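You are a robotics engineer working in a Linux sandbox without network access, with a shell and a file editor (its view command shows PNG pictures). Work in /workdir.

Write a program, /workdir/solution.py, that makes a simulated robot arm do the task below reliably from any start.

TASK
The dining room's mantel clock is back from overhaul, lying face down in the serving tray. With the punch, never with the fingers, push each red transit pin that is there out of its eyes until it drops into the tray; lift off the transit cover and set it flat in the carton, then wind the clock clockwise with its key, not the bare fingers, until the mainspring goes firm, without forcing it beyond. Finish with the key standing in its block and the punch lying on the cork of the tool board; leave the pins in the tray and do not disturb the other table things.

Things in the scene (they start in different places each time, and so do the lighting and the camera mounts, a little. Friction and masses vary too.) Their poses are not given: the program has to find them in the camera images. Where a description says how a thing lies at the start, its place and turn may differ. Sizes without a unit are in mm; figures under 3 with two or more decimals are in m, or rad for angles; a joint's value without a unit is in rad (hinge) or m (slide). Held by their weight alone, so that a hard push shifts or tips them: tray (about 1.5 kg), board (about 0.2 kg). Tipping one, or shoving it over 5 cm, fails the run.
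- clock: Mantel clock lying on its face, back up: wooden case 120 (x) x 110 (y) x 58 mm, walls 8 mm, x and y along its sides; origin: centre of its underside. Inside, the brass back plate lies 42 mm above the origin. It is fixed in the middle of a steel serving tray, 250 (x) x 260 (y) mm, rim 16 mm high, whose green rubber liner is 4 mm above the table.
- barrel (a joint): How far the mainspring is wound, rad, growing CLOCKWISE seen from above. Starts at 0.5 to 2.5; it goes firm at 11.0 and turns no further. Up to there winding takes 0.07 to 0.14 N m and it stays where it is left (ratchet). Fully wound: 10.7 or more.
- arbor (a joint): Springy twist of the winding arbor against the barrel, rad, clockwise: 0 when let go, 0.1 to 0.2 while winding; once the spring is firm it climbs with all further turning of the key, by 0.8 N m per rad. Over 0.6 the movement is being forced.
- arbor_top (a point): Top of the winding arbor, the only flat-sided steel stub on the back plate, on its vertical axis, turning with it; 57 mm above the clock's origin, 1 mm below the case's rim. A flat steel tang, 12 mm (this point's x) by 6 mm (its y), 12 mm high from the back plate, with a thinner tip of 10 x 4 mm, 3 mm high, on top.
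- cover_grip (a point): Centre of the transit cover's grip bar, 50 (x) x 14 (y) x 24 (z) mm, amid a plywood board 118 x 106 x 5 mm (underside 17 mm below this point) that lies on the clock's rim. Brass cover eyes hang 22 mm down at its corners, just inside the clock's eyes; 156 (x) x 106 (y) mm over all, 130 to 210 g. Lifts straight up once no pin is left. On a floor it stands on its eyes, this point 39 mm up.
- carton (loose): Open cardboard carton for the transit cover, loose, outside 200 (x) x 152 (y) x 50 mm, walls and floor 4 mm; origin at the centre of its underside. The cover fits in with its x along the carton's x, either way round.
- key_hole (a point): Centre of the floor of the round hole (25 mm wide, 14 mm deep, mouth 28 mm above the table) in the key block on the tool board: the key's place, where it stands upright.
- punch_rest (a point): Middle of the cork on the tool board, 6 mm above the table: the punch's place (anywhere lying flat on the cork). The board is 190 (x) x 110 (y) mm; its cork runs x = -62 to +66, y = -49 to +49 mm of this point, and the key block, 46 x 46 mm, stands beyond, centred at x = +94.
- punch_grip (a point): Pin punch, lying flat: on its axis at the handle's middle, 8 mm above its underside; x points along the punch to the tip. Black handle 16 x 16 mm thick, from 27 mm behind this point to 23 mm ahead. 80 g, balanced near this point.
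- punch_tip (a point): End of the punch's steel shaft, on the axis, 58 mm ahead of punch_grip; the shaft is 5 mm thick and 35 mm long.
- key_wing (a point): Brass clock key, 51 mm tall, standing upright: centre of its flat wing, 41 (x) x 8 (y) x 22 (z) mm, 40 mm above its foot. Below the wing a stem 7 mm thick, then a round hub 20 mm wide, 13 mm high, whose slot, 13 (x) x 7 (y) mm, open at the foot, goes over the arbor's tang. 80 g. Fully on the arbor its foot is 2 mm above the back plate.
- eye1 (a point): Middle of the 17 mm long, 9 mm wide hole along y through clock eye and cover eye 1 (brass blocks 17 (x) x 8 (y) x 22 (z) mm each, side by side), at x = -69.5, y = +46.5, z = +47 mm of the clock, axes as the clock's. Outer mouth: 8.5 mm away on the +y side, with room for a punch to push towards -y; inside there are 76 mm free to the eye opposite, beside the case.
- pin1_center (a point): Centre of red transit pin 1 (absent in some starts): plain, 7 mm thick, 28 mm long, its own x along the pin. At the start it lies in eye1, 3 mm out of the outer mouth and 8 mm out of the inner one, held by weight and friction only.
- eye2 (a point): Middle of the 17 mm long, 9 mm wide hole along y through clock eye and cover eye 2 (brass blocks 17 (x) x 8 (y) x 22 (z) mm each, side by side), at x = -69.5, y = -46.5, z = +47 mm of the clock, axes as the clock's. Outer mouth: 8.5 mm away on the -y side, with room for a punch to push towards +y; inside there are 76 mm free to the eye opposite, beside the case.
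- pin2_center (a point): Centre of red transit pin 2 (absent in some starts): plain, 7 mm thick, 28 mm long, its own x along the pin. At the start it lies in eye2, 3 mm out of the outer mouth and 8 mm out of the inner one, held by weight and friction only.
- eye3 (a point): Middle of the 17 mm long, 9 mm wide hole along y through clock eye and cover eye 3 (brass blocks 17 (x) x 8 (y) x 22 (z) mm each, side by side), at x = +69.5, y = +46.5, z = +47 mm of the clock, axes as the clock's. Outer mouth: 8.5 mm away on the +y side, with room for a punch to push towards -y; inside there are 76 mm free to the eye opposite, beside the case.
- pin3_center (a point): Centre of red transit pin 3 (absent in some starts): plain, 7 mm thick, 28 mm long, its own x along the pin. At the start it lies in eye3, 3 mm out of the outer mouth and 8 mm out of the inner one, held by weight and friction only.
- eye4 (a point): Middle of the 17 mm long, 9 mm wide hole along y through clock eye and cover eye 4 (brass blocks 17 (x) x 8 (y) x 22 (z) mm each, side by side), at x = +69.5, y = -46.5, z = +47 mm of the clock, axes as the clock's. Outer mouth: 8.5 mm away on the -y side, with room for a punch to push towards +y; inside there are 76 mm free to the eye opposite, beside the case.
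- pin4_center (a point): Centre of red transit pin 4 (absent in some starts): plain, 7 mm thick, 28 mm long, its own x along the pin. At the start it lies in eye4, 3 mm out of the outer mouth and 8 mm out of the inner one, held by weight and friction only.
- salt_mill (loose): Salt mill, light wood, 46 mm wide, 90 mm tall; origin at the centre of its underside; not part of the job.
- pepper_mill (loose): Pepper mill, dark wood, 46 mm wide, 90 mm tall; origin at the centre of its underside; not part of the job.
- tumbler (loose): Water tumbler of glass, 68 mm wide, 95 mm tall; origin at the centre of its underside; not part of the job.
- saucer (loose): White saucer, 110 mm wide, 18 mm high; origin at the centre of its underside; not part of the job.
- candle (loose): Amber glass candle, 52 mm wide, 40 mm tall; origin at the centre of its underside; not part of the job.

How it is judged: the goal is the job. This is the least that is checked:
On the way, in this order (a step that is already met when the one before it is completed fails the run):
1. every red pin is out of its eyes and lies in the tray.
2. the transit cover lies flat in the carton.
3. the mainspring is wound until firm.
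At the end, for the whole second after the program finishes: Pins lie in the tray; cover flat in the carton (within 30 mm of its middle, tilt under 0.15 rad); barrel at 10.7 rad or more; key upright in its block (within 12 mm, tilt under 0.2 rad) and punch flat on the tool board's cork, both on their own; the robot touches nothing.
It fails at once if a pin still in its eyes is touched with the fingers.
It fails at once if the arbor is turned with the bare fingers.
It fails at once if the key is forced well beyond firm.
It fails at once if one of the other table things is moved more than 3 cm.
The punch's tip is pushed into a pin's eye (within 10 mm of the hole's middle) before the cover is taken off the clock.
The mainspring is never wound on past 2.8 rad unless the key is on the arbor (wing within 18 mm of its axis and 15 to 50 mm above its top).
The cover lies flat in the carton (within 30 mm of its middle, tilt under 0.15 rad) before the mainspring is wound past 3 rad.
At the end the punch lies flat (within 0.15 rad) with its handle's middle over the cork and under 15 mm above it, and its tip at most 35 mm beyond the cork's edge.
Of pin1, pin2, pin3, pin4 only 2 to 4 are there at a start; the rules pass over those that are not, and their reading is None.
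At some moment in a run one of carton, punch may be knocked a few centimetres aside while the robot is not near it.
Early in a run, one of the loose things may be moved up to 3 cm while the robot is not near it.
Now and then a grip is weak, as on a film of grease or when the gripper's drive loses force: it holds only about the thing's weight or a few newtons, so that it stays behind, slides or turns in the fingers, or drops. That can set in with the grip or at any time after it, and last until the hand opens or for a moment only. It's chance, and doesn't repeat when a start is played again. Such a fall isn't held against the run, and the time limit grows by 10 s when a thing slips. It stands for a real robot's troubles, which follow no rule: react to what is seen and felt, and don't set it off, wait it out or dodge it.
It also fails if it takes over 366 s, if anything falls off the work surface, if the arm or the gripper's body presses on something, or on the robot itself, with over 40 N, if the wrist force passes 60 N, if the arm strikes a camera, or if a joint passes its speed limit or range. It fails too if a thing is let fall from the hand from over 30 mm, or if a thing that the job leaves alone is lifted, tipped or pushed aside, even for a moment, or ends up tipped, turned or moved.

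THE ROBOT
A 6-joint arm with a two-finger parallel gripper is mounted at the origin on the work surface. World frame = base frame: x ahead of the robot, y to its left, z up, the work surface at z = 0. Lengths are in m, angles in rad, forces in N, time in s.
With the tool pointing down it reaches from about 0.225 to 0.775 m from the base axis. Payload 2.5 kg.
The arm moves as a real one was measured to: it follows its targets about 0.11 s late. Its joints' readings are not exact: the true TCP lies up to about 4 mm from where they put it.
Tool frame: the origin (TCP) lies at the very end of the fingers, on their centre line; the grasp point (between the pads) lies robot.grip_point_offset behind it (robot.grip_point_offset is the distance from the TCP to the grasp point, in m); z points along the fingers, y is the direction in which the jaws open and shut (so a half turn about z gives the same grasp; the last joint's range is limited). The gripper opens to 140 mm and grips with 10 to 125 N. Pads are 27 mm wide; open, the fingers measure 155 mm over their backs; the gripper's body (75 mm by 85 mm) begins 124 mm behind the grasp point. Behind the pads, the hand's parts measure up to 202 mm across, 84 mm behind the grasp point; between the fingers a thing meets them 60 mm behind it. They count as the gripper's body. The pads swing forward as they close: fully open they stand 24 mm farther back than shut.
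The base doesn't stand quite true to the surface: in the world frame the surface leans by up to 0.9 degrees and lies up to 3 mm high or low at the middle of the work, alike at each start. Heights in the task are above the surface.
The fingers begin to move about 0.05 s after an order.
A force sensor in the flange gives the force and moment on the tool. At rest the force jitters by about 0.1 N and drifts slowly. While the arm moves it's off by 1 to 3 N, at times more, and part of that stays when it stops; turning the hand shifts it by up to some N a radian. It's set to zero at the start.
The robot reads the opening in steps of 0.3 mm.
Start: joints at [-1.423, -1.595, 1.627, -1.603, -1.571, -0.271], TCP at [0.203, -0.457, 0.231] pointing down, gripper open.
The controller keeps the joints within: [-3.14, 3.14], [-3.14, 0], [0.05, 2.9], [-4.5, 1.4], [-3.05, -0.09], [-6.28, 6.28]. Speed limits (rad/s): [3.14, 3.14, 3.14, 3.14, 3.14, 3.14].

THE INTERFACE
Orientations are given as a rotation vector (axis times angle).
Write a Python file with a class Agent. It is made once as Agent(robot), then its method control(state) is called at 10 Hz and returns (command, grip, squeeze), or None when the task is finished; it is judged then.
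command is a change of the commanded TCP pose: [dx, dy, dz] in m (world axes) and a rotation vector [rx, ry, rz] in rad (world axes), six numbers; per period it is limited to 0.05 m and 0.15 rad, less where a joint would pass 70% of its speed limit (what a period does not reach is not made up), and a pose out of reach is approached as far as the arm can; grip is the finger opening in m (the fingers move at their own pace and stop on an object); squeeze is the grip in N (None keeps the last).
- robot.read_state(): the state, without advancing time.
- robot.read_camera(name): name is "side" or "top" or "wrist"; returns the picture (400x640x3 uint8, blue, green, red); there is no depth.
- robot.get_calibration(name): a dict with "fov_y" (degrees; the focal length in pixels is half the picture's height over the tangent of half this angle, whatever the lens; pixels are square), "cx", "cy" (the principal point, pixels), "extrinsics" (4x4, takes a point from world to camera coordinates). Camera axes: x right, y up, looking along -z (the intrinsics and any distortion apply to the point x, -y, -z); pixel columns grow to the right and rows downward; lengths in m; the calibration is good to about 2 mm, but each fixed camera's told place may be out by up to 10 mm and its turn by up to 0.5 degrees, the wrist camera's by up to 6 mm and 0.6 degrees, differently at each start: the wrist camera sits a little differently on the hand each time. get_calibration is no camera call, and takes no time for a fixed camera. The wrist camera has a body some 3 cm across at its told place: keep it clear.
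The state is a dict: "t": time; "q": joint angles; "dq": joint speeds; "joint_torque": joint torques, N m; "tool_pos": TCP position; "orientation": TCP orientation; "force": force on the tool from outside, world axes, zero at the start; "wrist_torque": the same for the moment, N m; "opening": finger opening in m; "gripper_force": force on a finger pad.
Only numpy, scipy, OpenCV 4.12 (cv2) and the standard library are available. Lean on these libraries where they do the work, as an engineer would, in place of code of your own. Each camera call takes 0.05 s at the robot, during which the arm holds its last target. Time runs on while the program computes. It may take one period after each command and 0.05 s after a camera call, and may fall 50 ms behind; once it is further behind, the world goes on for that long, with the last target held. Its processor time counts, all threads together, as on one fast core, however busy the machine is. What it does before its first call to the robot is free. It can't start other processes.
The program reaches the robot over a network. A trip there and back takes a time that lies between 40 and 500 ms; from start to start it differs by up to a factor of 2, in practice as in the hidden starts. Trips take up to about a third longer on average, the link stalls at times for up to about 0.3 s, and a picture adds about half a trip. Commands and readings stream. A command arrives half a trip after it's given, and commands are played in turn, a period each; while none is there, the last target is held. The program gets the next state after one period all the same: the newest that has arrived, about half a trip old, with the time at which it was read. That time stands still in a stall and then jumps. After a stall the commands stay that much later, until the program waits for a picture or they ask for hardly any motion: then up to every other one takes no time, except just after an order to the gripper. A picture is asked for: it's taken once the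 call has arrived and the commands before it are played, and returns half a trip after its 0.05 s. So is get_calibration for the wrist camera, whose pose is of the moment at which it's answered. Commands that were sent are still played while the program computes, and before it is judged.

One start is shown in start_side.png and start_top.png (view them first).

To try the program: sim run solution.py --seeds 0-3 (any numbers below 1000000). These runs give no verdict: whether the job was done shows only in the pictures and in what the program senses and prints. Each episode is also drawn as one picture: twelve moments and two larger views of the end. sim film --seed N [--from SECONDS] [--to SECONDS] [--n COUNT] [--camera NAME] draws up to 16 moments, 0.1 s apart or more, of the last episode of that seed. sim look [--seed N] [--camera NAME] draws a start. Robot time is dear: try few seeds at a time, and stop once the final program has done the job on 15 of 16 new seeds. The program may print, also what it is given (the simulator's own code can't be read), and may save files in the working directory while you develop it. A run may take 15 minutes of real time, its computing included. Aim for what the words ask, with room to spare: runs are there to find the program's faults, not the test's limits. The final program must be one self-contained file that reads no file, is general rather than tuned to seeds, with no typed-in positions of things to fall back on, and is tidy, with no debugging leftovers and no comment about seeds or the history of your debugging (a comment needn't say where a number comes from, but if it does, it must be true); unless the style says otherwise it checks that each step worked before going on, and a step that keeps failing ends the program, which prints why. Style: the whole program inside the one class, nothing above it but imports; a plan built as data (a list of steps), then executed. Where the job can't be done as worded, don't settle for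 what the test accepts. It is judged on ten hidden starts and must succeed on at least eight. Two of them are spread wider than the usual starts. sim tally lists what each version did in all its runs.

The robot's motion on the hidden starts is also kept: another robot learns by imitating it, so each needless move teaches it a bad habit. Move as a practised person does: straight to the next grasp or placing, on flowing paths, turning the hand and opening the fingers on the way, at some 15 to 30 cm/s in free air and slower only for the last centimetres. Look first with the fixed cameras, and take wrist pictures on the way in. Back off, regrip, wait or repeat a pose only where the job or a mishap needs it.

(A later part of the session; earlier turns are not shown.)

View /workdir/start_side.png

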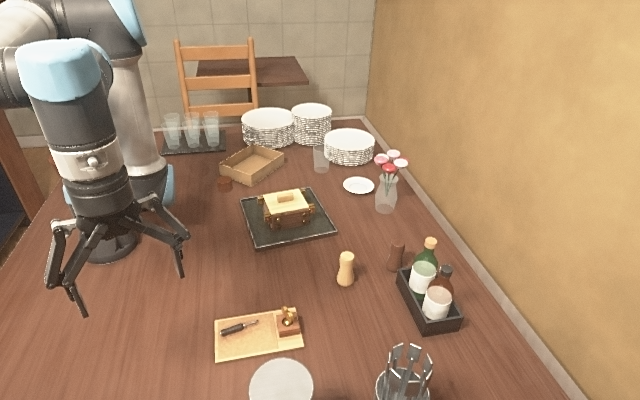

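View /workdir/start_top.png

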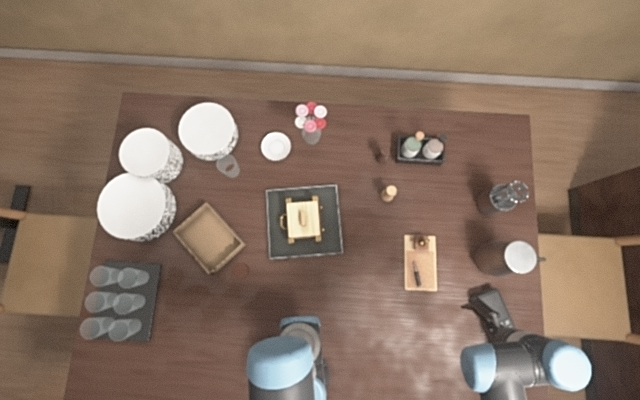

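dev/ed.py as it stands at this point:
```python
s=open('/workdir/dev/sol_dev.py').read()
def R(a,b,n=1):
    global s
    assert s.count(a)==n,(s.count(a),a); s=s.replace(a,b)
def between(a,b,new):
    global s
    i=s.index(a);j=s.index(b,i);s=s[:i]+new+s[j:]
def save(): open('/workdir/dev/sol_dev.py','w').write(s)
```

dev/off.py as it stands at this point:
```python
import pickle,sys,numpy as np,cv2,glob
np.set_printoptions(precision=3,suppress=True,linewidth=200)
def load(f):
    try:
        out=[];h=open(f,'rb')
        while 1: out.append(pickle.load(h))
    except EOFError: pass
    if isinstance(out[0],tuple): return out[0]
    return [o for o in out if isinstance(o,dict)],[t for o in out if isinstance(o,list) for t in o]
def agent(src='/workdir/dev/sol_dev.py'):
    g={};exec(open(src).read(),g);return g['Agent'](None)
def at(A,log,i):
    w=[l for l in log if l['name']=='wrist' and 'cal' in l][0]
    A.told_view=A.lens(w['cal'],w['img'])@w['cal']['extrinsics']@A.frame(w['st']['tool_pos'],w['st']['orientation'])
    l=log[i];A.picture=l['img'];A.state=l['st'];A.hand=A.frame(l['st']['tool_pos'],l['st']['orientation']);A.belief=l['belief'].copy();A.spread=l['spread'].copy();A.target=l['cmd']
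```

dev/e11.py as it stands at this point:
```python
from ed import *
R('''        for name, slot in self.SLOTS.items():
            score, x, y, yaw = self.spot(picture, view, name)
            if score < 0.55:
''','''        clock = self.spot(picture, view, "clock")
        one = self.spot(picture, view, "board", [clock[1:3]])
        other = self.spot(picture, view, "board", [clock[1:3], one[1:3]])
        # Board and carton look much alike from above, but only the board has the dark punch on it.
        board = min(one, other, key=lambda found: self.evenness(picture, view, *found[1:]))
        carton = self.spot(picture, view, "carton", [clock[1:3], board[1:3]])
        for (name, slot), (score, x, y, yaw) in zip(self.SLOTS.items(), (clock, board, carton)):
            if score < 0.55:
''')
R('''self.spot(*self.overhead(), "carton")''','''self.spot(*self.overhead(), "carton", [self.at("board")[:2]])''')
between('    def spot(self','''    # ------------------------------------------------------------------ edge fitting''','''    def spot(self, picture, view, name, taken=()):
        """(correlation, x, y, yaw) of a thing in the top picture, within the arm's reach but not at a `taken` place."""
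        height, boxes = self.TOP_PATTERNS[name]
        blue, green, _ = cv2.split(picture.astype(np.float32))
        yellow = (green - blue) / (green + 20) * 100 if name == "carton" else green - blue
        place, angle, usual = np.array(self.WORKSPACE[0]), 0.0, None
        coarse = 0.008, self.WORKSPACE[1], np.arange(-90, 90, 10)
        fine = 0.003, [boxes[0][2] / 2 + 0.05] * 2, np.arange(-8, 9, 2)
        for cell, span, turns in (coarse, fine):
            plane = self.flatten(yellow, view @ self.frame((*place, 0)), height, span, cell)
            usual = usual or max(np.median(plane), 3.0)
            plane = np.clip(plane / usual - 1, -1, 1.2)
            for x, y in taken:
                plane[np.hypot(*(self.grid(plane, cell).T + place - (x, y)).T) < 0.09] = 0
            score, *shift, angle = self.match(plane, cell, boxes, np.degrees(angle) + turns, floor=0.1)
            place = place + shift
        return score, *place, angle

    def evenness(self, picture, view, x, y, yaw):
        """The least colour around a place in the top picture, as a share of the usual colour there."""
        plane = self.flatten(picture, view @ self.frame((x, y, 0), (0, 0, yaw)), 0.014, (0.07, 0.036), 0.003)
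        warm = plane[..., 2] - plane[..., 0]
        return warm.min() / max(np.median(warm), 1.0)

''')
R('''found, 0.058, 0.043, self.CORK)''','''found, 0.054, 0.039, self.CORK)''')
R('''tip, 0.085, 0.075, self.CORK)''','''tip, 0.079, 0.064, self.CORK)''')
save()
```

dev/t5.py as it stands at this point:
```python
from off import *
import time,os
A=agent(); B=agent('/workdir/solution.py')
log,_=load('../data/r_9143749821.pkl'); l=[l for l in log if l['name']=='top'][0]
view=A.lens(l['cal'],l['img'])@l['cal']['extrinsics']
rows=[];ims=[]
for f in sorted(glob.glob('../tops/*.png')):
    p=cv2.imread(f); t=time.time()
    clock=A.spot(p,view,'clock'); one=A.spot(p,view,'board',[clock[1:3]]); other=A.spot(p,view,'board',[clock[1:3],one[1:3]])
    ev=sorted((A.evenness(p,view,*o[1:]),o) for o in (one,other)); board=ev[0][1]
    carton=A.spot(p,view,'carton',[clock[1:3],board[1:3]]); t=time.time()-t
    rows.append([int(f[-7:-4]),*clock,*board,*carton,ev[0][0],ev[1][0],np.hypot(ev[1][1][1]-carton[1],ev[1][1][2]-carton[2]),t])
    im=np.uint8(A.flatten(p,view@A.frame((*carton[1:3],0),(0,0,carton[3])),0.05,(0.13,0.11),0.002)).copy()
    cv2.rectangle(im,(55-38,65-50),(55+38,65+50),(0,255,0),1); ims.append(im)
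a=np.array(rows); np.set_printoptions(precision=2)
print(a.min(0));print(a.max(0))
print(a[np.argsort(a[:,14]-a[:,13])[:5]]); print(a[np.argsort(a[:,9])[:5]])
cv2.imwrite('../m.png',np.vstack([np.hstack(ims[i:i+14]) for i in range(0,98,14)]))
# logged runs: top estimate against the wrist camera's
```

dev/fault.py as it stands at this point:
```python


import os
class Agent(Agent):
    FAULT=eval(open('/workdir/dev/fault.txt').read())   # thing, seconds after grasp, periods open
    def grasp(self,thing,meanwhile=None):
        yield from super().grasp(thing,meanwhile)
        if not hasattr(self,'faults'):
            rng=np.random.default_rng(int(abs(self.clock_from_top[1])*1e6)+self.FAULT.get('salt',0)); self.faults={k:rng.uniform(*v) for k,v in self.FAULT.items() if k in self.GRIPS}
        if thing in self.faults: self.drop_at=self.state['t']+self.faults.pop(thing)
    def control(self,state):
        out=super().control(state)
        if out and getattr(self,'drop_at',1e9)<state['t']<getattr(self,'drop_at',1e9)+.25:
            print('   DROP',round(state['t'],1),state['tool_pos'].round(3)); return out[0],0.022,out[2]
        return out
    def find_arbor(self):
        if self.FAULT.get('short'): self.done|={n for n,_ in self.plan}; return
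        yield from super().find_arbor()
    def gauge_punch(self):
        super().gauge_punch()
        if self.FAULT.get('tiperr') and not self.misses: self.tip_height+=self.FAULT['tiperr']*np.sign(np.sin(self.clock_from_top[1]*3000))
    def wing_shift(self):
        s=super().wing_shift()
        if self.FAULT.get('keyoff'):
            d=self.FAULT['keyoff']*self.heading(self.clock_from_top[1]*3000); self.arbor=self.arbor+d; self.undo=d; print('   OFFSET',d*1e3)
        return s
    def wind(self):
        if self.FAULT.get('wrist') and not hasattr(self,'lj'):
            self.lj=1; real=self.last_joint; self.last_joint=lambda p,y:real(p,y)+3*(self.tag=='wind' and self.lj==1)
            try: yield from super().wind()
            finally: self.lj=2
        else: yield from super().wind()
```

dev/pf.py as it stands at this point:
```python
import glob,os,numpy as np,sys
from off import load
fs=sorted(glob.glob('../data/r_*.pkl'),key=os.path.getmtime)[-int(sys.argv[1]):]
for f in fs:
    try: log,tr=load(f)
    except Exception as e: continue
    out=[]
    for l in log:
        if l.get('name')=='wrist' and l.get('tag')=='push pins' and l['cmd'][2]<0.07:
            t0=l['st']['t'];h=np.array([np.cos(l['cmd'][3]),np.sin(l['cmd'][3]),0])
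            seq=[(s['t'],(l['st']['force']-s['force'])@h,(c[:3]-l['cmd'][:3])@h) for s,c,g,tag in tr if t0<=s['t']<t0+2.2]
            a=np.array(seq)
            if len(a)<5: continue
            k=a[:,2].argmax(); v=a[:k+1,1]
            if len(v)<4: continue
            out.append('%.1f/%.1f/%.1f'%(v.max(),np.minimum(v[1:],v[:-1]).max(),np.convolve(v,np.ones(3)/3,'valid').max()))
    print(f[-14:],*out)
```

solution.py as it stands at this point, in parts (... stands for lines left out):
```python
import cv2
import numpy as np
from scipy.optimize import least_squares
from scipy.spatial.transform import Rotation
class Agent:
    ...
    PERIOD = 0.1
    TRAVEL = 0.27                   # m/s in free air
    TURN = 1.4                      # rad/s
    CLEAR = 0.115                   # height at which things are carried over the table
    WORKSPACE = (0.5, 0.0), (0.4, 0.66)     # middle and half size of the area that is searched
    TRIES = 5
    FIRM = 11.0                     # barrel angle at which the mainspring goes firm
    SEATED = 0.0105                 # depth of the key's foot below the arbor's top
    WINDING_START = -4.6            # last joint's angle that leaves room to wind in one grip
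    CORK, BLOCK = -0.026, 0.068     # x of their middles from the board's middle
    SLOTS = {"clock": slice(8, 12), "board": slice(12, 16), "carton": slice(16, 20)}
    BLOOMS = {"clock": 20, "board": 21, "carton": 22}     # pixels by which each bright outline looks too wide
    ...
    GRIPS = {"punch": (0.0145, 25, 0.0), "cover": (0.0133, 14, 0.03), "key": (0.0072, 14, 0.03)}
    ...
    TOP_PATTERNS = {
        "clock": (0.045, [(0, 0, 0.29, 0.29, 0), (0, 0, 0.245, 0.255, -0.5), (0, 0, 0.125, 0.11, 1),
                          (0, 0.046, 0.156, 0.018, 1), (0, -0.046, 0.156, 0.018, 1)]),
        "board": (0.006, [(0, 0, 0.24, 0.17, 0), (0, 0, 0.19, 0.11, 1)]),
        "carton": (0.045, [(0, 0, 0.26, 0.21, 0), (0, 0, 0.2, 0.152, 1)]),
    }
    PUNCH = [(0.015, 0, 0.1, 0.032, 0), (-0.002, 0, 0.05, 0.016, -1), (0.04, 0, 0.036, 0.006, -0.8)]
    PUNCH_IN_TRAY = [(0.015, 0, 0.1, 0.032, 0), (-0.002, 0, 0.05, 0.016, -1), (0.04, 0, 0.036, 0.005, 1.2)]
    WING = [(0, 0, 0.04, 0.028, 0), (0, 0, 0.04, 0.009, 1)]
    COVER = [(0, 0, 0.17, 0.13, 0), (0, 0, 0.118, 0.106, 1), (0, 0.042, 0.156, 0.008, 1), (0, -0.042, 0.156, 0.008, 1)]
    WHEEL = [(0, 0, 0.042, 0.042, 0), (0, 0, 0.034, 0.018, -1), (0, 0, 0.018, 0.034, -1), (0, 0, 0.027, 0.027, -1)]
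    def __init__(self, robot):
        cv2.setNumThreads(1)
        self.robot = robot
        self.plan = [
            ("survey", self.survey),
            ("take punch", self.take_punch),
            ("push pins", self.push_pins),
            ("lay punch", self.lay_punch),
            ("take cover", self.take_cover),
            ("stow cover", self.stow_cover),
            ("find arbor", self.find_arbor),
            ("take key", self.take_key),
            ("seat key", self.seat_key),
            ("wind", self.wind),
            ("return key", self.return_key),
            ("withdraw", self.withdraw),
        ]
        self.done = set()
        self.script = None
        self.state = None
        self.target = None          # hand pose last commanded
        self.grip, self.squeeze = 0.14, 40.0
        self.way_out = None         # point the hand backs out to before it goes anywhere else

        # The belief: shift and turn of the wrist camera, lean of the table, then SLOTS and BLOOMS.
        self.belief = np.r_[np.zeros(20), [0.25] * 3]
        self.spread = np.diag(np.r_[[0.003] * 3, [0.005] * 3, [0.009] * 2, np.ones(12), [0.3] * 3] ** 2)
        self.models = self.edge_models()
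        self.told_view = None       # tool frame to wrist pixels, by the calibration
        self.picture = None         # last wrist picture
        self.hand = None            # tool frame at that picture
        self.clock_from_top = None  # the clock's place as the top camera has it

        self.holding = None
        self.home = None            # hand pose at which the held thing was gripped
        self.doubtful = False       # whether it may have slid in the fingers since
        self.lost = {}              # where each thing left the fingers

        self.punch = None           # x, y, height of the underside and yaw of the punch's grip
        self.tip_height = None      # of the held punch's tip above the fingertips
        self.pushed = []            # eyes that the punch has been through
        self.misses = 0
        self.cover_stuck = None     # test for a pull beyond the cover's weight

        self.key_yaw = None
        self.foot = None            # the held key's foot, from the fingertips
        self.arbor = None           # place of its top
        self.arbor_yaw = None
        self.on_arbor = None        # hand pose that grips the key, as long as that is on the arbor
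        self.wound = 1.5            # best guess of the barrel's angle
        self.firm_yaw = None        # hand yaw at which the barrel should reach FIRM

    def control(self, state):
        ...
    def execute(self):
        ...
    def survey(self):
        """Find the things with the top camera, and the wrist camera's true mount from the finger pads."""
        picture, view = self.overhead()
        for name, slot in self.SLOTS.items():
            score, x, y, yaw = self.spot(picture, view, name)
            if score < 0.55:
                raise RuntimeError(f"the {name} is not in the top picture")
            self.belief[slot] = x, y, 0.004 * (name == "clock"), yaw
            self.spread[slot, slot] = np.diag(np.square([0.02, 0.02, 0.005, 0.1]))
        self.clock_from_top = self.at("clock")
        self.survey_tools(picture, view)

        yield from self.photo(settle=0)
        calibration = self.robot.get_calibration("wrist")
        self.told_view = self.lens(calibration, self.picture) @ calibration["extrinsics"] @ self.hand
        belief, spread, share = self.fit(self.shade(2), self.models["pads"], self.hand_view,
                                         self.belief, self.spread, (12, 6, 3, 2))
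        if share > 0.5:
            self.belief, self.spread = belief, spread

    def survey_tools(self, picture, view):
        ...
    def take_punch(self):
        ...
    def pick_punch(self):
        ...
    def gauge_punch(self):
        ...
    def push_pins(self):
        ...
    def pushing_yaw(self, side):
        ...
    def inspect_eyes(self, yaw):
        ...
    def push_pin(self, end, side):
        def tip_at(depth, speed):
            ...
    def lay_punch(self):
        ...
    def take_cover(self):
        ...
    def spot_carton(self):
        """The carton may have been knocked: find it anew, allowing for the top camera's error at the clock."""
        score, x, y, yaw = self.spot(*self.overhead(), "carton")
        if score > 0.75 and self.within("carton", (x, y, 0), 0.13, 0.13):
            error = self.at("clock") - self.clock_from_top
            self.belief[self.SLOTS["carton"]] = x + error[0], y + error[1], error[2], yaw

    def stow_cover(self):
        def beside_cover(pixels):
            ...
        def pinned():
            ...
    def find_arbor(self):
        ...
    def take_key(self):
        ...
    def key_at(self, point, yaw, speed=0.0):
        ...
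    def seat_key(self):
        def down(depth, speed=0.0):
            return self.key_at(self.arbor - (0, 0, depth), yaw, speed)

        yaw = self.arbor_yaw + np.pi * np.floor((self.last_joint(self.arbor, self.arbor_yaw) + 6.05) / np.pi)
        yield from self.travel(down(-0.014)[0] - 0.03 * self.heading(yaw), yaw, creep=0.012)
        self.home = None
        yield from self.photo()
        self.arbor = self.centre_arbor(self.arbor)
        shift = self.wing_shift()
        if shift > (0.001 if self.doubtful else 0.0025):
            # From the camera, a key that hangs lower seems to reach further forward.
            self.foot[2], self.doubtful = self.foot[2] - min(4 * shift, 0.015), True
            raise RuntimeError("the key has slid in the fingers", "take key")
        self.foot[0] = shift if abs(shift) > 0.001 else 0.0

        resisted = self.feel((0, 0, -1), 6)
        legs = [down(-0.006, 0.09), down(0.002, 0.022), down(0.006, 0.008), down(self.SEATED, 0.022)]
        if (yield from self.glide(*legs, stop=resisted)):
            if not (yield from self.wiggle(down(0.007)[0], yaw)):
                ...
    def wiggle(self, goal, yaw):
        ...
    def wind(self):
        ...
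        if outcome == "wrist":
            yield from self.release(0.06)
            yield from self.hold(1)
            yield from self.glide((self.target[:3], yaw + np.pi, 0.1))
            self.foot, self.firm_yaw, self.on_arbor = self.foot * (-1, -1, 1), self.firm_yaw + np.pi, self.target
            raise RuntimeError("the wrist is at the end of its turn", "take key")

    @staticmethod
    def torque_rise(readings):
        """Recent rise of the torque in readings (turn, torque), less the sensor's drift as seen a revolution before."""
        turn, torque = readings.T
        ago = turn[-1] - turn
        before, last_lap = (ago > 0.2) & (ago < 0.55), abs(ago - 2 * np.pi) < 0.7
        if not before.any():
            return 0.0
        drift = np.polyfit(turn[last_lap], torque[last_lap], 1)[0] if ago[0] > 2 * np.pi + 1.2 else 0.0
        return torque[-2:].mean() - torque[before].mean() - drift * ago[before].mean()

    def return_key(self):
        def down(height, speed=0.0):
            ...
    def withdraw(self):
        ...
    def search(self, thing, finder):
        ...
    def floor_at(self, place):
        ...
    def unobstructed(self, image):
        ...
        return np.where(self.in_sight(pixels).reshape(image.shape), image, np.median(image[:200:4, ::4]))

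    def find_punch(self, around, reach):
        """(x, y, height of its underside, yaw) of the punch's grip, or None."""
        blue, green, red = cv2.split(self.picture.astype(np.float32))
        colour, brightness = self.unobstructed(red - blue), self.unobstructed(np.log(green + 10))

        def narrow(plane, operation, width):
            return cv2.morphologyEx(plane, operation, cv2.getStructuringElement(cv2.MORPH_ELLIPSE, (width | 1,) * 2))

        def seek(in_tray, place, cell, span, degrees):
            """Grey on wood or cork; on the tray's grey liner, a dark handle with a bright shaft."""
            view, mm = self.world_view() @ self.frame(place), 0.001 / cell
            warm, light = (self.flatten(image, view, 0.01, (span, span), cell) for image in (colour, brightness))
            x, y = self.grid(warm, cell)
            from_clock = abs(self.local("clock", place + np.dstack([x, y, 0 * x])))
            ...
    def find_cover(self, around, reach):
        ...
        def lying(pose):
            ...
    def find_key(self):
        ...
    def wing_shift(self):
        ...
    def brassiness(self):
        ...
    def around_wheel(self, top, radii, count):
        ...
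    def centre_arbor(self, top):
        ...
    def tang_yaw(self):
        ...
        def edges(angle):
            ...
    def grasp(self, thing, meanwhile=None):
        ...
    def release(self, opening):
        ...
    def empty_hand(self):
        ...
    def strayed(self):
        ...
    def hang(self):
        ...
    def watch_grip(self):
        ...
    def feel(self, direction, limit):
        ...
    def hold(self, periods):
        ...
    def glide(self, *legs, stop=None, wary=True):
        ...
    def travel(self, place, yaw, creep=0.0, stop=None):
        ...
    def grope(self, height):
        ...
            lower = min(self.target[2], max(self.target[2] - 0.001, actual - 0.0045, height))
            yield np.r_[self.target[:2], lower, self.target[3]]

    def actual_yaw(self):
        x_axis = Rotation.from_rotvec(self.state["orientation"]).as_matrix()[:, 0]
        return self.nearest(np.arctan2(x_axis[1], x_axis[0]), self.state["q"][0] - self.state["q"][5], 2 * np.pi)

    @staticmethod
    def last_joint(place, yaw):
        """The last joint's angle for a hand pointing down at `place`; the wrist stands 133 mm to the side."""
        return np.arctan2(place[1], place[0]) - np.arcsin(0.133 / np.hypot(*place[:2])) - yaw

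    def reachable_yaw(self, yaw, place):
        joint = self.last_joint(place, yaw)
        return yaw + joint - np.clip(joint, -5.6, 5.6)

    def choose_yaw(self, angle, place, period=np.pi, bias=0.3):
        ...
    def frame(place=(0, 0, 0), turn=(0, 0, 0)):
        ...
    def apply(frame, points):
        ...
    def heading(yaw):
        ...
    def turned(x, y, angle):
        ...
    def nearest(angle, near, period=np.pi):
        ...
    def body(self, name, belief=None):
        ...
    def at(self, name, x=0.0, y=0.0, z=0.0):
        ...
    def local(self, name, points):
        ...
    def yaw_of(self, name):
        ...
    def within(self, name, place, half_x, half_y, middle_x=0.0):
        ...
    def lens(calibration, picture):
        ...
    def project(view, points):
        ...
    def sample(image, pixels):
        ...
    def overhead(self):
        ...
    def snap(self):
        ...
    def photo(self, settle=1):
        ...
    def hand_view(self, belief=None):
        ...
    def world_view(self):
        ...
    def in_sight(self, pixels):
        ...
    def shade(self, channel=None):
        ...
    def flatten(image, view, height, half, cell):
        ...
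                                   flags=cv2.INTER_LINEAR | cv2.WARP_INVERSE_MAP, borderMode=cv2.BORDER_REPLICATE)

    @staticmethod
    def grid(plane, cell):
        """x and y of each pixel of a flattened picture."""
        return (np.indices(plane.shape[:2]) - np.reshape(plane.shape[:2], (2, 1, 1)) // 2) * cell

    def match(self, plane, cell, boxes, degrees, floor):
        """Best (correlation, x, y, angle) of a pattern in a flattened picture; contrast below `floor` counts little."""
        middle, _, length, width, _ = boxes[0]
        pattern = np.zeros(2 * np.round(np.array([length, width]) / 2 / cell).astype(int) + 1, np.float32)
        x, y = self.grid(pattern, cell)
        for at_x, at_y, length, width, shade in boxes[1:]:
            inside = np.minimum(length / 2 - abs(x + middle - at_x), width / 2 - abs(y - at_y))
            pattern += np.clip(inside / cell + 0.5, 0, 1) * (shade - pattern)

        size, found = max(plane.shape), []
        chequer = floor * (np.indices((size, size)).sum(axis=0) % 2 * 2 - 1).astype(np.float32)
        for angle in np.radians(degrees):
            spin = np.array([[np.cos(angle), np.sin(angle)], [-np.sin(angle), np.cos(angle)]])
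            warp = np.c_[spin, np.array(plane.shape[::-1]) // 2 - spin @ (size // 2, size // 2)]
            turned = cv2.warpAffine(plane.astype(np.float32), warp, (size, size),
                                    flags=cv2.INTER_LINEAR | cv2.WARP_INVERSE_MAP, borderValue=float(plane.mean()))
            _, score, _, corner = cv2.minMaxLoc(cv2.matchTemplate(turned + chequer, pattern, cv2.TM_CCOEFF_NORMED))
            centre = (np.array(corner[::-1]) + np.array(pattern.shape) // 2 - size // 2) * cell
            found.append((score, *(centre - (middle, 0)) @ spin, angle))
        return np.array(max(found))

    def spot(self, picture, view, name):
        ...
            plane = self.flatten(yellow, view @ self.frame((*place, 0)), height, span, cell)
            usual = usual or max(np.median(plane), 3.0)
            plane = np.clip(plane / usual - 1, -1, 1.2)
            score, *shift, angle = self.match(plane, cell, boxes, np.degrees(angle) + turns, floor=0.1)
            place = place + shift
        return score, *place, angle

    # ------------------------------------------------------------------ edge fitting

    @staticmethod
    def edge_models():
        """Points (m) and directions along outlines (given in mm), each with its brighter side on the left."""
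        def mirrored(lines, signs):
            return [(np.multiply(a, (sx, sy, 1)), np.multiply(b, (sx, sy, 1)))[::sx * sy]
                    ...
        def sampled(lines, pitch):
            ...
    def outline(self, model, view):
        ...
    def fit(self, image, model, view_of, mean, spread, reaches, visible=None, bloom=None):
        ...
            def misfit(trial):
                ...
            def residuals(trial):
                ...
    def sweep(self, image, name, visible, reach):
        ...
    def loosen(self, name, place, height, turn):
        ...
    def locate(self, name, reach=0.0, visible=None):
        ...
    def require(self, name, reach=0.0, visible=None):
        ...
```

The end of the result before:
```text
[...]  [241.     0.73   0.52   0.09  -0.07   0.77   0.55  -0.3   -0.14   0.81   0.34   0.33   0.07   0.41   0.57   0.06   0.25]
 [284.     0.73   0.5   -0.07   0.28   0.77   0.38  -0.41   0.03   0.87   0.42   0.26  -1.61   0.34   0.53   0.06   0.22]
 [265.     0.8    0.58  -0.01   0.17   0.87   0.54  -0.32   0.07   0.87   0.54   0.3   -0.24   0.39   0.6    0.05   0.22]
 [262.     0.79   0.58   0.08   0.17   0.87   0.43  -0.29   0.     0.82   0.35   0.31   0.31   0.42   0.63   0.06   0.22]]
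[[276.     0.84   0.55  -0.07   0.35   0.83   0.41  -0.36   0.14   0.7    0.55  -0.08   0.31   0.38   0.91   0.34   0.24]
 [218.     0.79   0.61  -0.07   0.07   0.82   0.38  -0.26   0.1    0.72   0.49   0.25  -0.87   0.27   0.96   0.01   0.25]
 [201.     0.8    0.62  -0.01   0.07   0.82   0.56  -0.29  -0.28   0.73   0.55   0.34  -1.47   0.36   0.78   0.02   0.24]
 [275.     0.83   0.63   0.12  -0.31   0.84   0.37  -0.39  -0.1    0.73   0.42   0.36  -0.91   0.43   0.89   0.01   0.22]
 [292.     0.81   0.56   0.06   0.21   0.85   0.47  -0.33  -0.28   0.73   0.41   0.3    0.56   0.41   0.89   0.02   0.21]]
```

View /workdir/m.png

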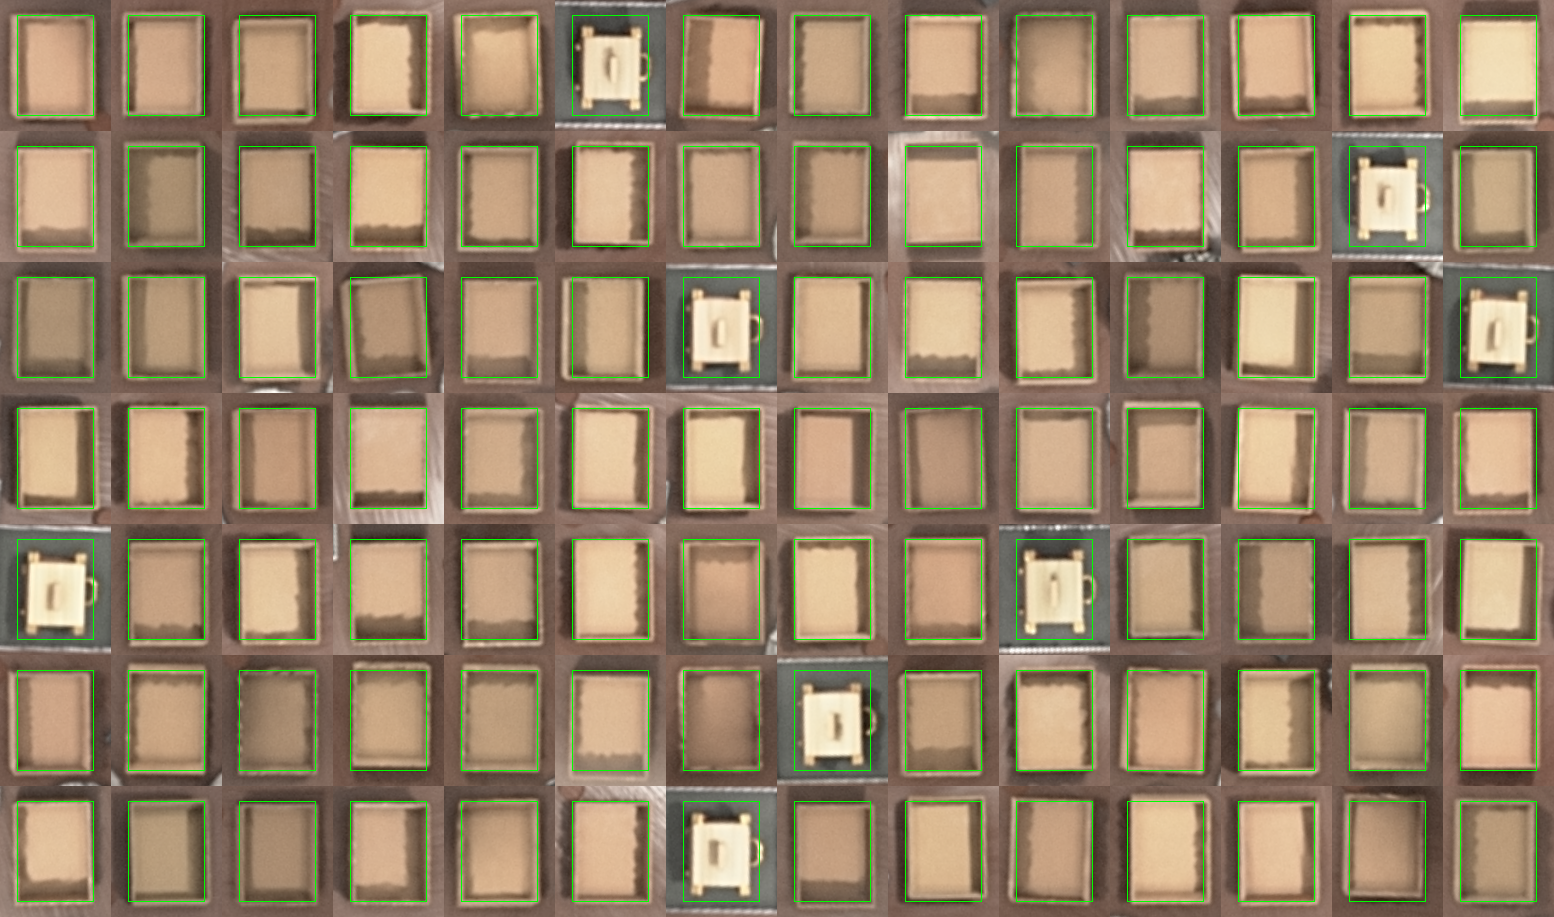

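```bash
cd /workdir/dev && cat > e12.py <<'E'
from ed import *
between('''        clock = self.spot(picture, view, "clock")''','''            if score < 0.55:''','''        clock = self.spot(picture, view, "clock")
        one = self.spot(picture, view, "board", clock=clock)
        other = self.spot(picture, view, "board", clock=clock, board=one)
        # Board and carton look much alike from above, but only the board has the punch on it.
        board = max(one, other, key=lambda found: self.grey_streak(picture, view, *found[1:]))
        carton = self.spot(picture, view, "carton", clock=clock, board=board)
        self.from_top = {"clock": clock, "board": board, "carton": carton}
        for name, slot in self.SLOTS.items():
            score, x, y, yaw = self.from_top[name]
''')
R('''        self.clock_from_top = self.at("clock")
''','')
R('''        self.clock_from_top = None  # the clock's place as the top camera has it
''','''        self.from_top = {}          # the things as first spotted by the top camera
''')
R('''        score, x, y, yaw = self.spot(*self.overhead(), "carton", [self.at("board")[:2]])
''','''        clock, board = self.from_top["clock"], self.from_top["board"]
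        score, x, y, yaw = self.spot(*self.overhead(), "carton", clock=clock, board=board)
''')
R('''error = self.at("clock") - self.clock_from_top''','''error = self.at("clock") - (*clock[1:3], 0.004)''')
R("if score > 0.75 and self.within","if score > 0.7 and self.within")
R('''name, taken=()):
        """(correlation, x, y, yaw) of a thing in the top picture, within the arm's reach but not at a `taken` place."""''','''name, **known):
        """(correlation, x, y, yaw) of a thing in the top picture, leaving out the things already `known`."""''')
R('''        yellow = (green - blue) / (green + 20) * 100 if name == "carton" else green - blue
''','''        # The carton's walls shade its inside, so its colour is taken relative to its brightness.
        yellow = (green - blue) * (100 / (green + 20) if name == "carton" else 1)
''')
R('''            for x, y in taken:
                plane[np.hypot(*(self.grid(plane, cell).T + place - (x, y)).T) < 0.09] = 0
''','''            x, y = self.grid(plane, cell) + place[:, None, None]
            for other, (_, at_x, at_y, yaw) in known.items():
                _, _, length, width, _ = self.TOP_PATTERNS[other][1][1]
                along, across = np.abs(self.turned(x - at_x, y - at_y, yaw))
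                plane[(along < length / 2 + 0.01) & (across < width / 2 + 0.01)] = 0
''')
between('    def evenness(','''    # ------------------------------------------------------------------ edge fitting''','''    def grey_streak(self, picture, view, x, y, yaw):
        """How much colour the greyest narrow streak around a place in the top picture lacks, from 0 to 1."""
        plane = self.flatten(picture, view @ self.frame((x, y, 0), (0, 0, yaw)), 0.014, (0.08, 0.042), 0.003)
        warm = plane[..., 2] - plane[..., 0]
        return self.narrow(warm, cv2.MORPH_BLACKHAT, 13).max() / max(np.median(warm), 1.0)

''')
R('''        def narrow(plane, operation, width):
            return cv2.morphologyEx(plane, operation, cv2.getStructuringElement(cv2.MORPH_ELLIPSE, (width | 1,) * 2))

''','')
import ed
ed.s=ed.s.replace(" narrow("," self.morph(").replace("(narrow(","(self.morph(").replace("-narrow(","-self.morph(").replace("self.narrow(","self.morph(")
R('''    def match(''','''    @staticmethod
    def morph(plane, operation, width):
        return cv2.morphologyEx(plane, operation, cv2.getStructuringElement(cv2.MORPH_ELLIPSE, (width | 1,) * 2))

    def match(''')
save()
E
python3 e12.py; sed -i 's/self.clock_from_top\[1\]/self.from_top["clock"][2]/g' fault.py; grep -n "narrow\|morph(" sol_dev.py; awk 'length>120{print FNR": "$0}' sol_dev.py
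python3 - <<'E'
s=open('t5.py').read()
a=s.index("    clock=A.spot");b=s.index("    rows.append")
s=s[:a]+'''    clock=A.spot(p,view,'clock'); one=A.spot(p,view,'board',clock=clock); other=A.spot(p,view,'board',clock=clock,board=one)
    ev=sorted((-A.grey_streak(p,view,*o[1:]),o) for o in (one,other)); board=ev[0][1]
    carton=A.spot(p,view,'carton',clock=clock,board=board); t=time.time()-t
'''+s[b:]
open('t5.py','w').write(s)
E
python3 t5.py
```

View /workdir/m.png

```text
586:                clock = self.morph(np.uint8((warm > 25) & (beyond_rim < -0.02)), cv2.MORPH_DILATE, round(12 * mm))
587:                shaft = np.clip(self.morph(light, cv2.MORPH_TOPHAT, round(9 * mm)) - 0.2, 0, 0.3)
588:                handle = self.morph(cv2.GaussianBlur(light, (0, 0), 2.5 * mm), cv2.MORPH_BLACKHAT, round(30 * mm))
593:                plane, pattern = -self.morph(warm, cv2.MORPH_BLACKHAT, round(26 * mm)) / 70 * free, self.PUNCH
966:    def morph(plane, operation, width):
1013:        """How much colour the greyest narrow streak around a place in the top picture lacks, from 0 to 1."""
1016:        return self.morph(warm, cv2.MORPH_BLACKHAT, 13).max() / max(np.median(warm), 1.0)
[109.     0.67   0.47  -0.16  -0.42   0.66   0.32  -0.47  -0.38   0.59   0.28  -0.21  -1.61  -0.88  -0.46   0.     0.13]
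[299.     0.88   0.67   0.16   0.38   0.89   0.56   0.28   0.28   0.9    0.61   0.44   1.54  -0.24  -0.04   0.07   0.28]
[[216.     0.77   0.6    0.03   0.03   0.66   0.44   0.28  -0.38   0.75   0.42  -0.21  -0.21  -0.39  -0.38   0.01   0.2 ]
 [298.     0.88   0.53   0.02   0.24   0.87   0.37  -0.39  -0.28   0.76   0.47   0.35  -0.8   -0.24  -0.14   0.03   0.19]
 [213.     0.74   0.58   0.01  -0.14   0.85   0.53  -0.24  -0.21   0.87   0.54   0.31   0.17  -0.35  -0.24   0.04   0.21]
 [272.     0.83   0.61   0.11   0.17   0.85   0.52  -0.26   0.14   0.8    0.36   0.34   1.15  -0.47  -0.31   0.05   0.22]
 [244.     0.78   0.59   0.03   0.07   0.86   0.42  -0.43  -0.1    0.85   0.5    0.33   1.33  -0.47  -0.31   0.02   0.28]]
[[276.     0.84   0.55  -0.07   0.35   0.83   0.41  -0.36   0.14   0.59   0.5    0.26   0.87  -0.59  -0.1    0.01   0.19]
 [289.     0.78   0.61   0.02  -0.21   0.8    0.48  -0.3   -0.1    0.68   0.42   0.32   0.52  -0.59  -0.23   0.01   0.2 ]
 [255.     0.8    0.65   0.05   0.     0.83   0.39  -0.43  -0.35   0.69   0.46   0.3    1.12  -0.51  -0.06   0.02   0.19]
 [233.     0.83   0.55   0.04  -0.07   0.83   0.55  -0.35   0.     0.7    0.53   0.38  -0.17  -0.59  -0.2    0.06   0.23]
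 [240.     0.85   0.61   0.04   0.     0.84   0.38  -0.33  -0.07   0.71   0.54   0.32   0.98  -0.51  -0.06   0.01   0.21]]
```

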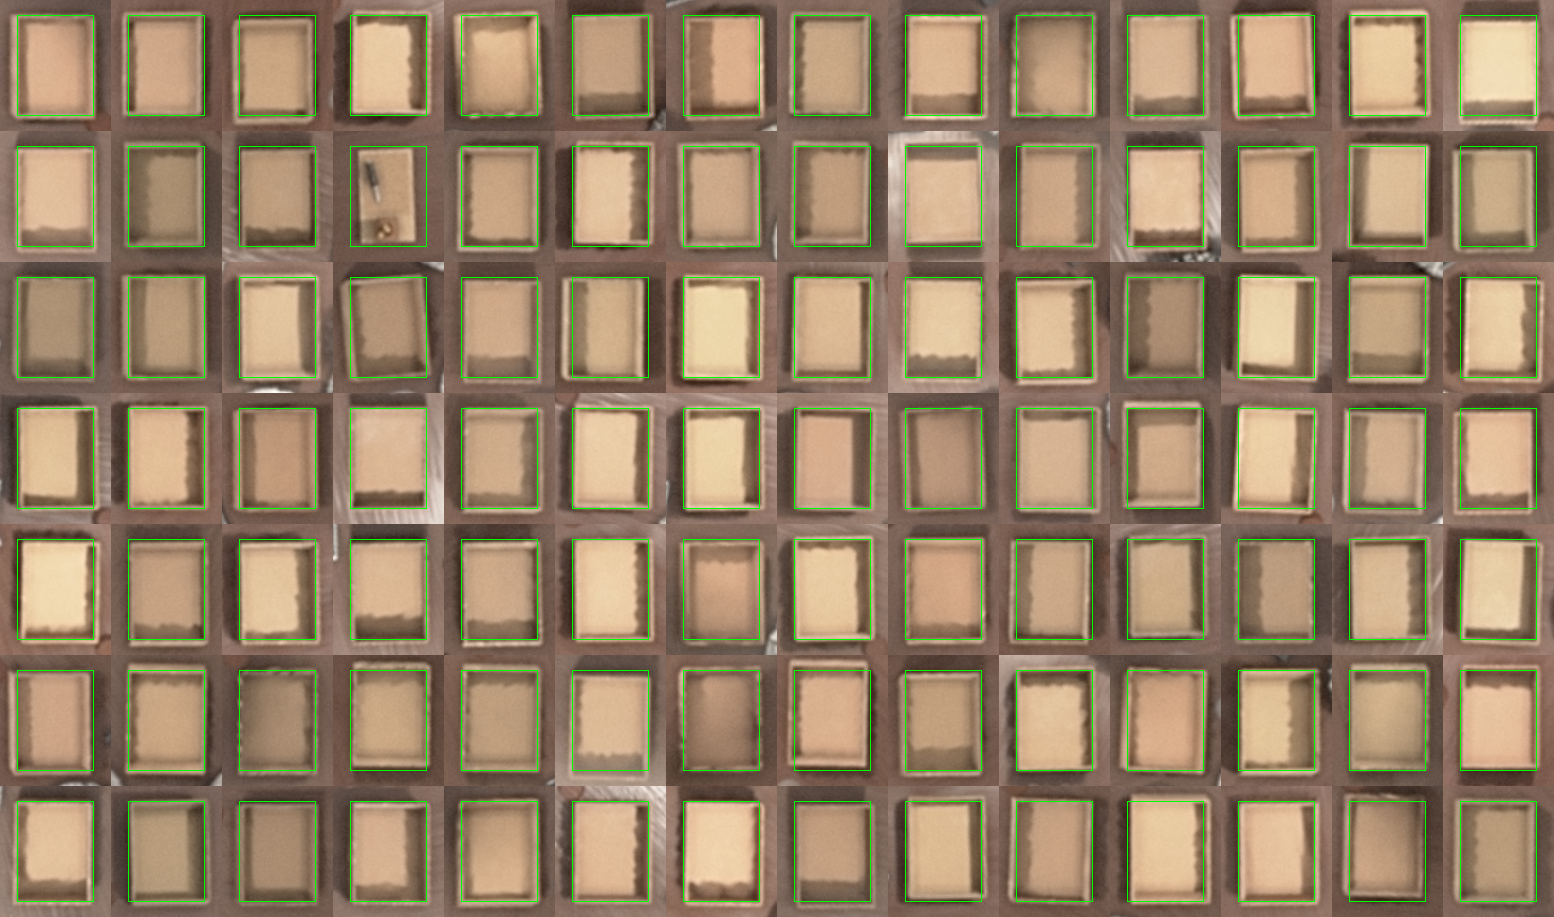

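```bash
cd /workdir && for s in $(seq 300 399); do f=$(sim look --seed $s --camera top | awk '{print $2}'); mv $f tops/$s.png; done; cd dev; cat > t7.py <<'E'
from off import *
A=agent()
log,_=load('../data/r_9143749821.pkl'); l=[l for l in log if l['name']=='top'][0]
view=A.lens(l['cal'],l['img'])@l['cal']['extrinsics']
rows=[]
for f in sorted(glob.glob('../tops/*.png')):
    p=cv2.imread(f)
    clock=A.spot(p,view,'clock'); one=A.spot(p,view,'board',clock=clock); other=A.spot(p,view,'board',clock=clock,board=one)
    c=sorted((one,other),key=lambda o:o[2]); assert c[0][2]<-0.15 and c[1][2]>0.1,(f,c)
    r=[]
    for o in c:
        plane=A.flatten(p,view@A.frame((o[1],o[2],0),(0,0,o[3])),0.014,(0.12,0.08),0.003); x,y=A.grid(plane,0.003)
        on=(abs(x)<0.085)&(abs(y)<0.045)
        b,g,rr=cv2.split(plane)
        ye=g-b; y1=np.where(on,np.minimum(ye/np.median(ye[on]),1),1)
        pm=A.match(y1,0.003,A.PUNCH,np.arange(0,360,15),floor=0.1)[0]
        ch=(g-b)/(g+20); y2=np.where(on,np.minimum(ch/np.median(ch[on]),1),1)
        pm2=A.match(y2,0.003,A.PUNCH,np.arange(0,360,15),floor=0.1)[0]
        inner=(abs(x)<0.08)&(abs(y)<0.025)
        lg=np.log(g+10); lap=abs(lg-cv2.GaussianBlur(lg,(0,0),3))
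        bh=A.morph(lg,cv2.MORPH_BLACKHAT,11)
        r+=[o[0],pm,pm2,lap[inner].mean()*10,bh[inner].mean()*10,np.median(lap[inner])*10]
    rows.append(r)
a=np.array(rows);n=a.shape[1]//2
for k,nm in enumerate(['score','pm','pm2','lap','bh','medlap']):
    d=a[:,k]-a[:,n+k]; print(nm,'board min %.2f carton max %.2f'%(a[:,k].min(),a[:,n+k].max()),'wrong',(d<0).sum(),np.sort(d)[:5],'ratio',np.sort(a[:,k]/a[:,n+k])[:4])
np.save('feat.npy',a)
E
python3 t7.py
```

```text
score board min 0.72 carton max 0.90 wrong 2 [-0.099 -0.013  0.017  0.018  0.026] ratio [0.89  0.983 1.022 1.026]
pm board min 0.61 carton max 0.69 wrong 1 [-0.022  0.012  0.021  0.025  0.039] ratio [0.965 1.017 1.034 1.038]
pm2 board min 0.32 carton max 0.74 wrong 57 [-0.319 -0.293 -0.28  -0.258 -0.246] ratio [0.53  0.546 0.581 0.59 ]
lap board min 0.28 carton max 0.70 wrong 11 [-0.185 -0.168 -0.165 -0.116 -0.08 ] ratio [0.63  0.631 0.744 0.812]
bh board min 0.55 carton max 0.93 wrong 1 [-0.086  0.015  0.12   0.153  0.157] ratio [0.882 1.02  1.166 1.195]
medlap board min 0.13 carton max 0.47 wrong 8 [-0.131 -0.13  -0.116 -0.076 -0.051] ratio [0.643 0.69  0.692 0.826]
```

```bash
cd /workdir/dev; cat > t8.py <<'E'
from off import *
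a=np.load('feat.npy');d=a[:,:6]-a[:,6:]
for nm,w in dict(s_pm=(1,1,0,0,0,0),s_bh=(2,0,0,0,1,0),all=(2,2,0,0,1,0)).items():
    v=d@np.array(w); print(nm,np.sort(v)[:5],v.mean()/v.std())
A=agent()
log,_=load('../data/r_9143749821.pkl'); l=[l for l in log if l['name']=='top'][0]
view=A.lens(l['cal'],l['img'])@l['cal']['extrinsics']
rows=[]
for f in sorted(glob.glob('../tops/*.png')):
    p=cv2.imread(f)
    clock=A.spot(p,view,'clock'); one=A.spot(p,view,'carton',clock=clock); other=A.spot(p,view,'carton',clock=clock,carton=one)
    c=sorted((one,other),key=lambda o:o[2])
    if not(c[0][2]<-0.15 and c[1][2]>0.1): print(f,np.array(c))
    r=[]
    for o in c:
        plane=A.flatten(p,view@A.frame((o[1],o[2],0),(0,0,o[3])),0.014,(0.1,0.07),0.003); x,y=A.grid(plane,0.003)
        b,g,rr=cv2.split(plane)
        inner=(abs(x)<0.075)&(abs(y)<0.04)
        lg=np.log(g+10); bh=A.morph(lg,cv2.MORPH_BLACKHAT,11)
        w=rr-b; bw=A.morph(w,cv2.MORPH_BLACKHAT,11)/np.median(w[inner])
        r+=[o[0],bh[inner].mean()*10,np.percentile(bh[inner],93),bw[inner].max(),bw[inner].mean()*10]
    rows.append(r)
a=np.array(rows);n=a.shape[1]//2
print('carton score',np.sort(a[:,n])[:6],'on board',np.sort(a[:,0])[:4])
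for k,nm in enumerate(['score','bh','bh93','bwmax','bwmean']):
    d=a[:,k]-a[:,n+k]; print(nm,'board min %.2f carton max %.2f'%(a[:,k].min(),a[:,n+k].max()),'wrong',(d<0).sum(),np.sort(d)[:5],'ratio',np.sort(a[:,k]/a[:,n+k])[:4])
E
python3 - <<'E'
from ed import *
R("plane = np.clip(plane / usual - 1, -1, 1.2)",'plane = np.clip(plane / usual - 1, min(box[4] for box in boxes) * 1.6 - 0.2, 1.2)')
save()
E
python3 t8.py
```

```text
s_pm [0.147 0.166 0.169 0.171 0.173] 3.1114210101380038
s_bh [0.31  0.39  0.412 0.45  0.46 ] 3.8456640161277
all [0.514 0.625 0.699 0.721 0.737] 3.8973409608286516
carton score [0.572 0.596 0.643 0.648 0.68  0.69 ] on board [0.488 0.556 0.595 0.61 ]
score board min 0.49 carton max 0.90 wrong 189 [-0.269 -0.198 -0.176 -0.17  -0.17 ] ratio [0.644 0.761 0.781 0.8  ]
bh board min 0.58 carton max 0.26 wrong 0 [0.372 0.46  0.481 0.49  0.492] ratio [2.801 3.023 3.069 3.375]
bh93 board min 0.21 carton max 0.13 wrong 0 [0.171 0.189 0.191 0.197 0.201] ratio [2.359 3.555 4.928 5.166]
bwmax board min 0.15 carton max 0.10 wrong 0 [0.14  0.157 0.214 0.322 0.343] ratio [4.945 4.962 5.249 5.841]
bwmean board min 0.10 carton max 0.09 wrong 0 [0.044 0.085 0.094 0.209 0.226] ratio [1.765 3.239 4.332 5.556]
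```

```bash
cd /workdir/dev; python3 - <<'E'
from ed import *
between('''        one = self.spot(''','''        self.from_top = {"clock"''','''        one = self.spot(picture, view, "carton", clock=clock)
        other = self.spot(picture, view, "carton", clock=clock, carton=one)
        # Carton and board look much alike from above, but the carton is empty.
        carton = min(one, other, key=lambda found: self.clutter(picture, view, *found[1:]))
        board = self.spot(picture, view, "board", clock=clock, carton=carton)
''')
between('    def grey_streak(','''    # ------------------------------------------------------------------ edge fitting''','''    def clutter(self, picture, view, x, y, yaw):
        """How much small, dark detail the top picture has around a place."""
        plane = self.flatten(picture[..., 1], view @ self.frame((x, y, 0), (0, 0, yaw)), 0.014, (0.1, 0.07), 0.003)
        along, across = abs(self.grid(plane, 0.003))
        return self.morph(np.log(plane + 10), cv2.MORPH_BLACKHAT, 11)[(along < 0.075) & (across < 0.04)].mean()

''')
R("min(box[4] for box in boxes) * 1.6 - 0.2, 1.2)","-1, 1.2)")
R('(100 / (green + 20) if name == "carton" else 1)','((100 / (green + 20)) ** self.EXP if name == "carton" else 1)')
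save()
E
cat > t9.py <<'E'
from off import *
import os
A=agent()
cases=[]
for f in sorted(glob.glob('../data/r_*.pkl'),key=os.path.getmtime)[-40:]:
    try: log,_=load(f)
    except Exception: continue
    log=[l for l in log if 'name' in l and 'tag' in l]
    tops=[l for l in log if l['name']=='top' and 'cal' in l]
    after=[l for l in log if l['tag']=='find arbor']
    if len(tops)>1 and after and len(after[0]['belief'])==23: cases.append((tops[0],tops[-1],after[0]['belief']))
log,_=load('../data/r_9143749821.pkl'); l=[l for l in log if l['name']=='top'][0]
view0=A.lens(l['cal'],l['img'])@l['cal']['extrinsics']
for e in (0,0.5,1):
    A.EXP=e; errs=[];sc=[]
    for t0,t1,b in cases:
        v=A.lens(t0['cal'],t0['img'])@t0['cal']['extrinsics']
        clock=A.spot(t0['img'],v,'clock'); board=(1,*b[12:14],b[15])
        c=A.spot(t1['img'],v,'carton',clock=clock,board=board)
        d=np.array(c[1:3])+b[8:10]-clock[1:3]-b[16:18]; errs.append(np.hypot(*d)*1e3); sc.append(c[0])
    print(e,'err',np.sort(errs).round(),'score',np.sort(sc)[:4])
    r=[]
    for f in sorted(glob.glob('../tops/*.png')):
        p=cv2.imread(f)
        clock=A.spot(p,view0,'clock'); one=A.spot(p,view0,'carton',clock=clock); other=A.spot(p,view0,'carton',clock=clock,carton=one)
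        cl=sorted((A.clutter(p,view0,*o[1:]),o) for o in (one,other)); carton=cl[0][1]; board=A.spot(p,view0,'board',clock=clock,carton=carton)
        r.append([*carton,*board,cl[0][0]*10,cl[1][0]*10,cl[1][0]/cl[0][0]])
    r=np.array(r);print(r.min(0),r.max(0),np.sort(r[:,0])[:5],sep='\n')
E
python3 t9.py
```

```text
0 err [ 1.  2.  2.  3.  3.  3.  4.  4. 14. 15. 20. 22.] score [0.793 0.862 0.862 0.867]
[ 0.762  0.28   0.206 -1.641  0.722  0.313 -0.474 -0.349  0.04   0.361  1.752]
[ 0.923  0.616  0.44   1.466  0.902  0.596 -0.177  0.314  0.459  1.375 18.593]
[0.762 0.765 0.788 0.794 0.795]
0.5 err [ 2.  2.  2.  4.  4.  5.  6.  6. 14. 15. 17. 26.] score [0.809 0.851 0.873 0.874]
[ 0.751  0.28   0.205 -1.641  0.722  0.313 -0.474 -0.349  0.049  0.421  2.56 ]
[ 0.922  0.613  0.44   1.501  0.902  0.596 -0.177  0.314  0.362  1.352 16.119]
[0.751 0.783 0.803 0.811 0.813]
1 err [ 2.  4.  4.  8.  8.  9. 10. 13. 16. 19. 22. 26.] score [0.763 0.788 0.813 0.815]
[ 0.567  0.282  0.201 -1.641  0.722  0.313 -0.474 -0.349  0.049  0.576  3.023]
[ 0.905  0.614  0.437  1.536  0.902  0.596 -0.177  0.314  0.294  1.362 17.285]
[0.567 0.594 0.643 0.645 0.679]
```

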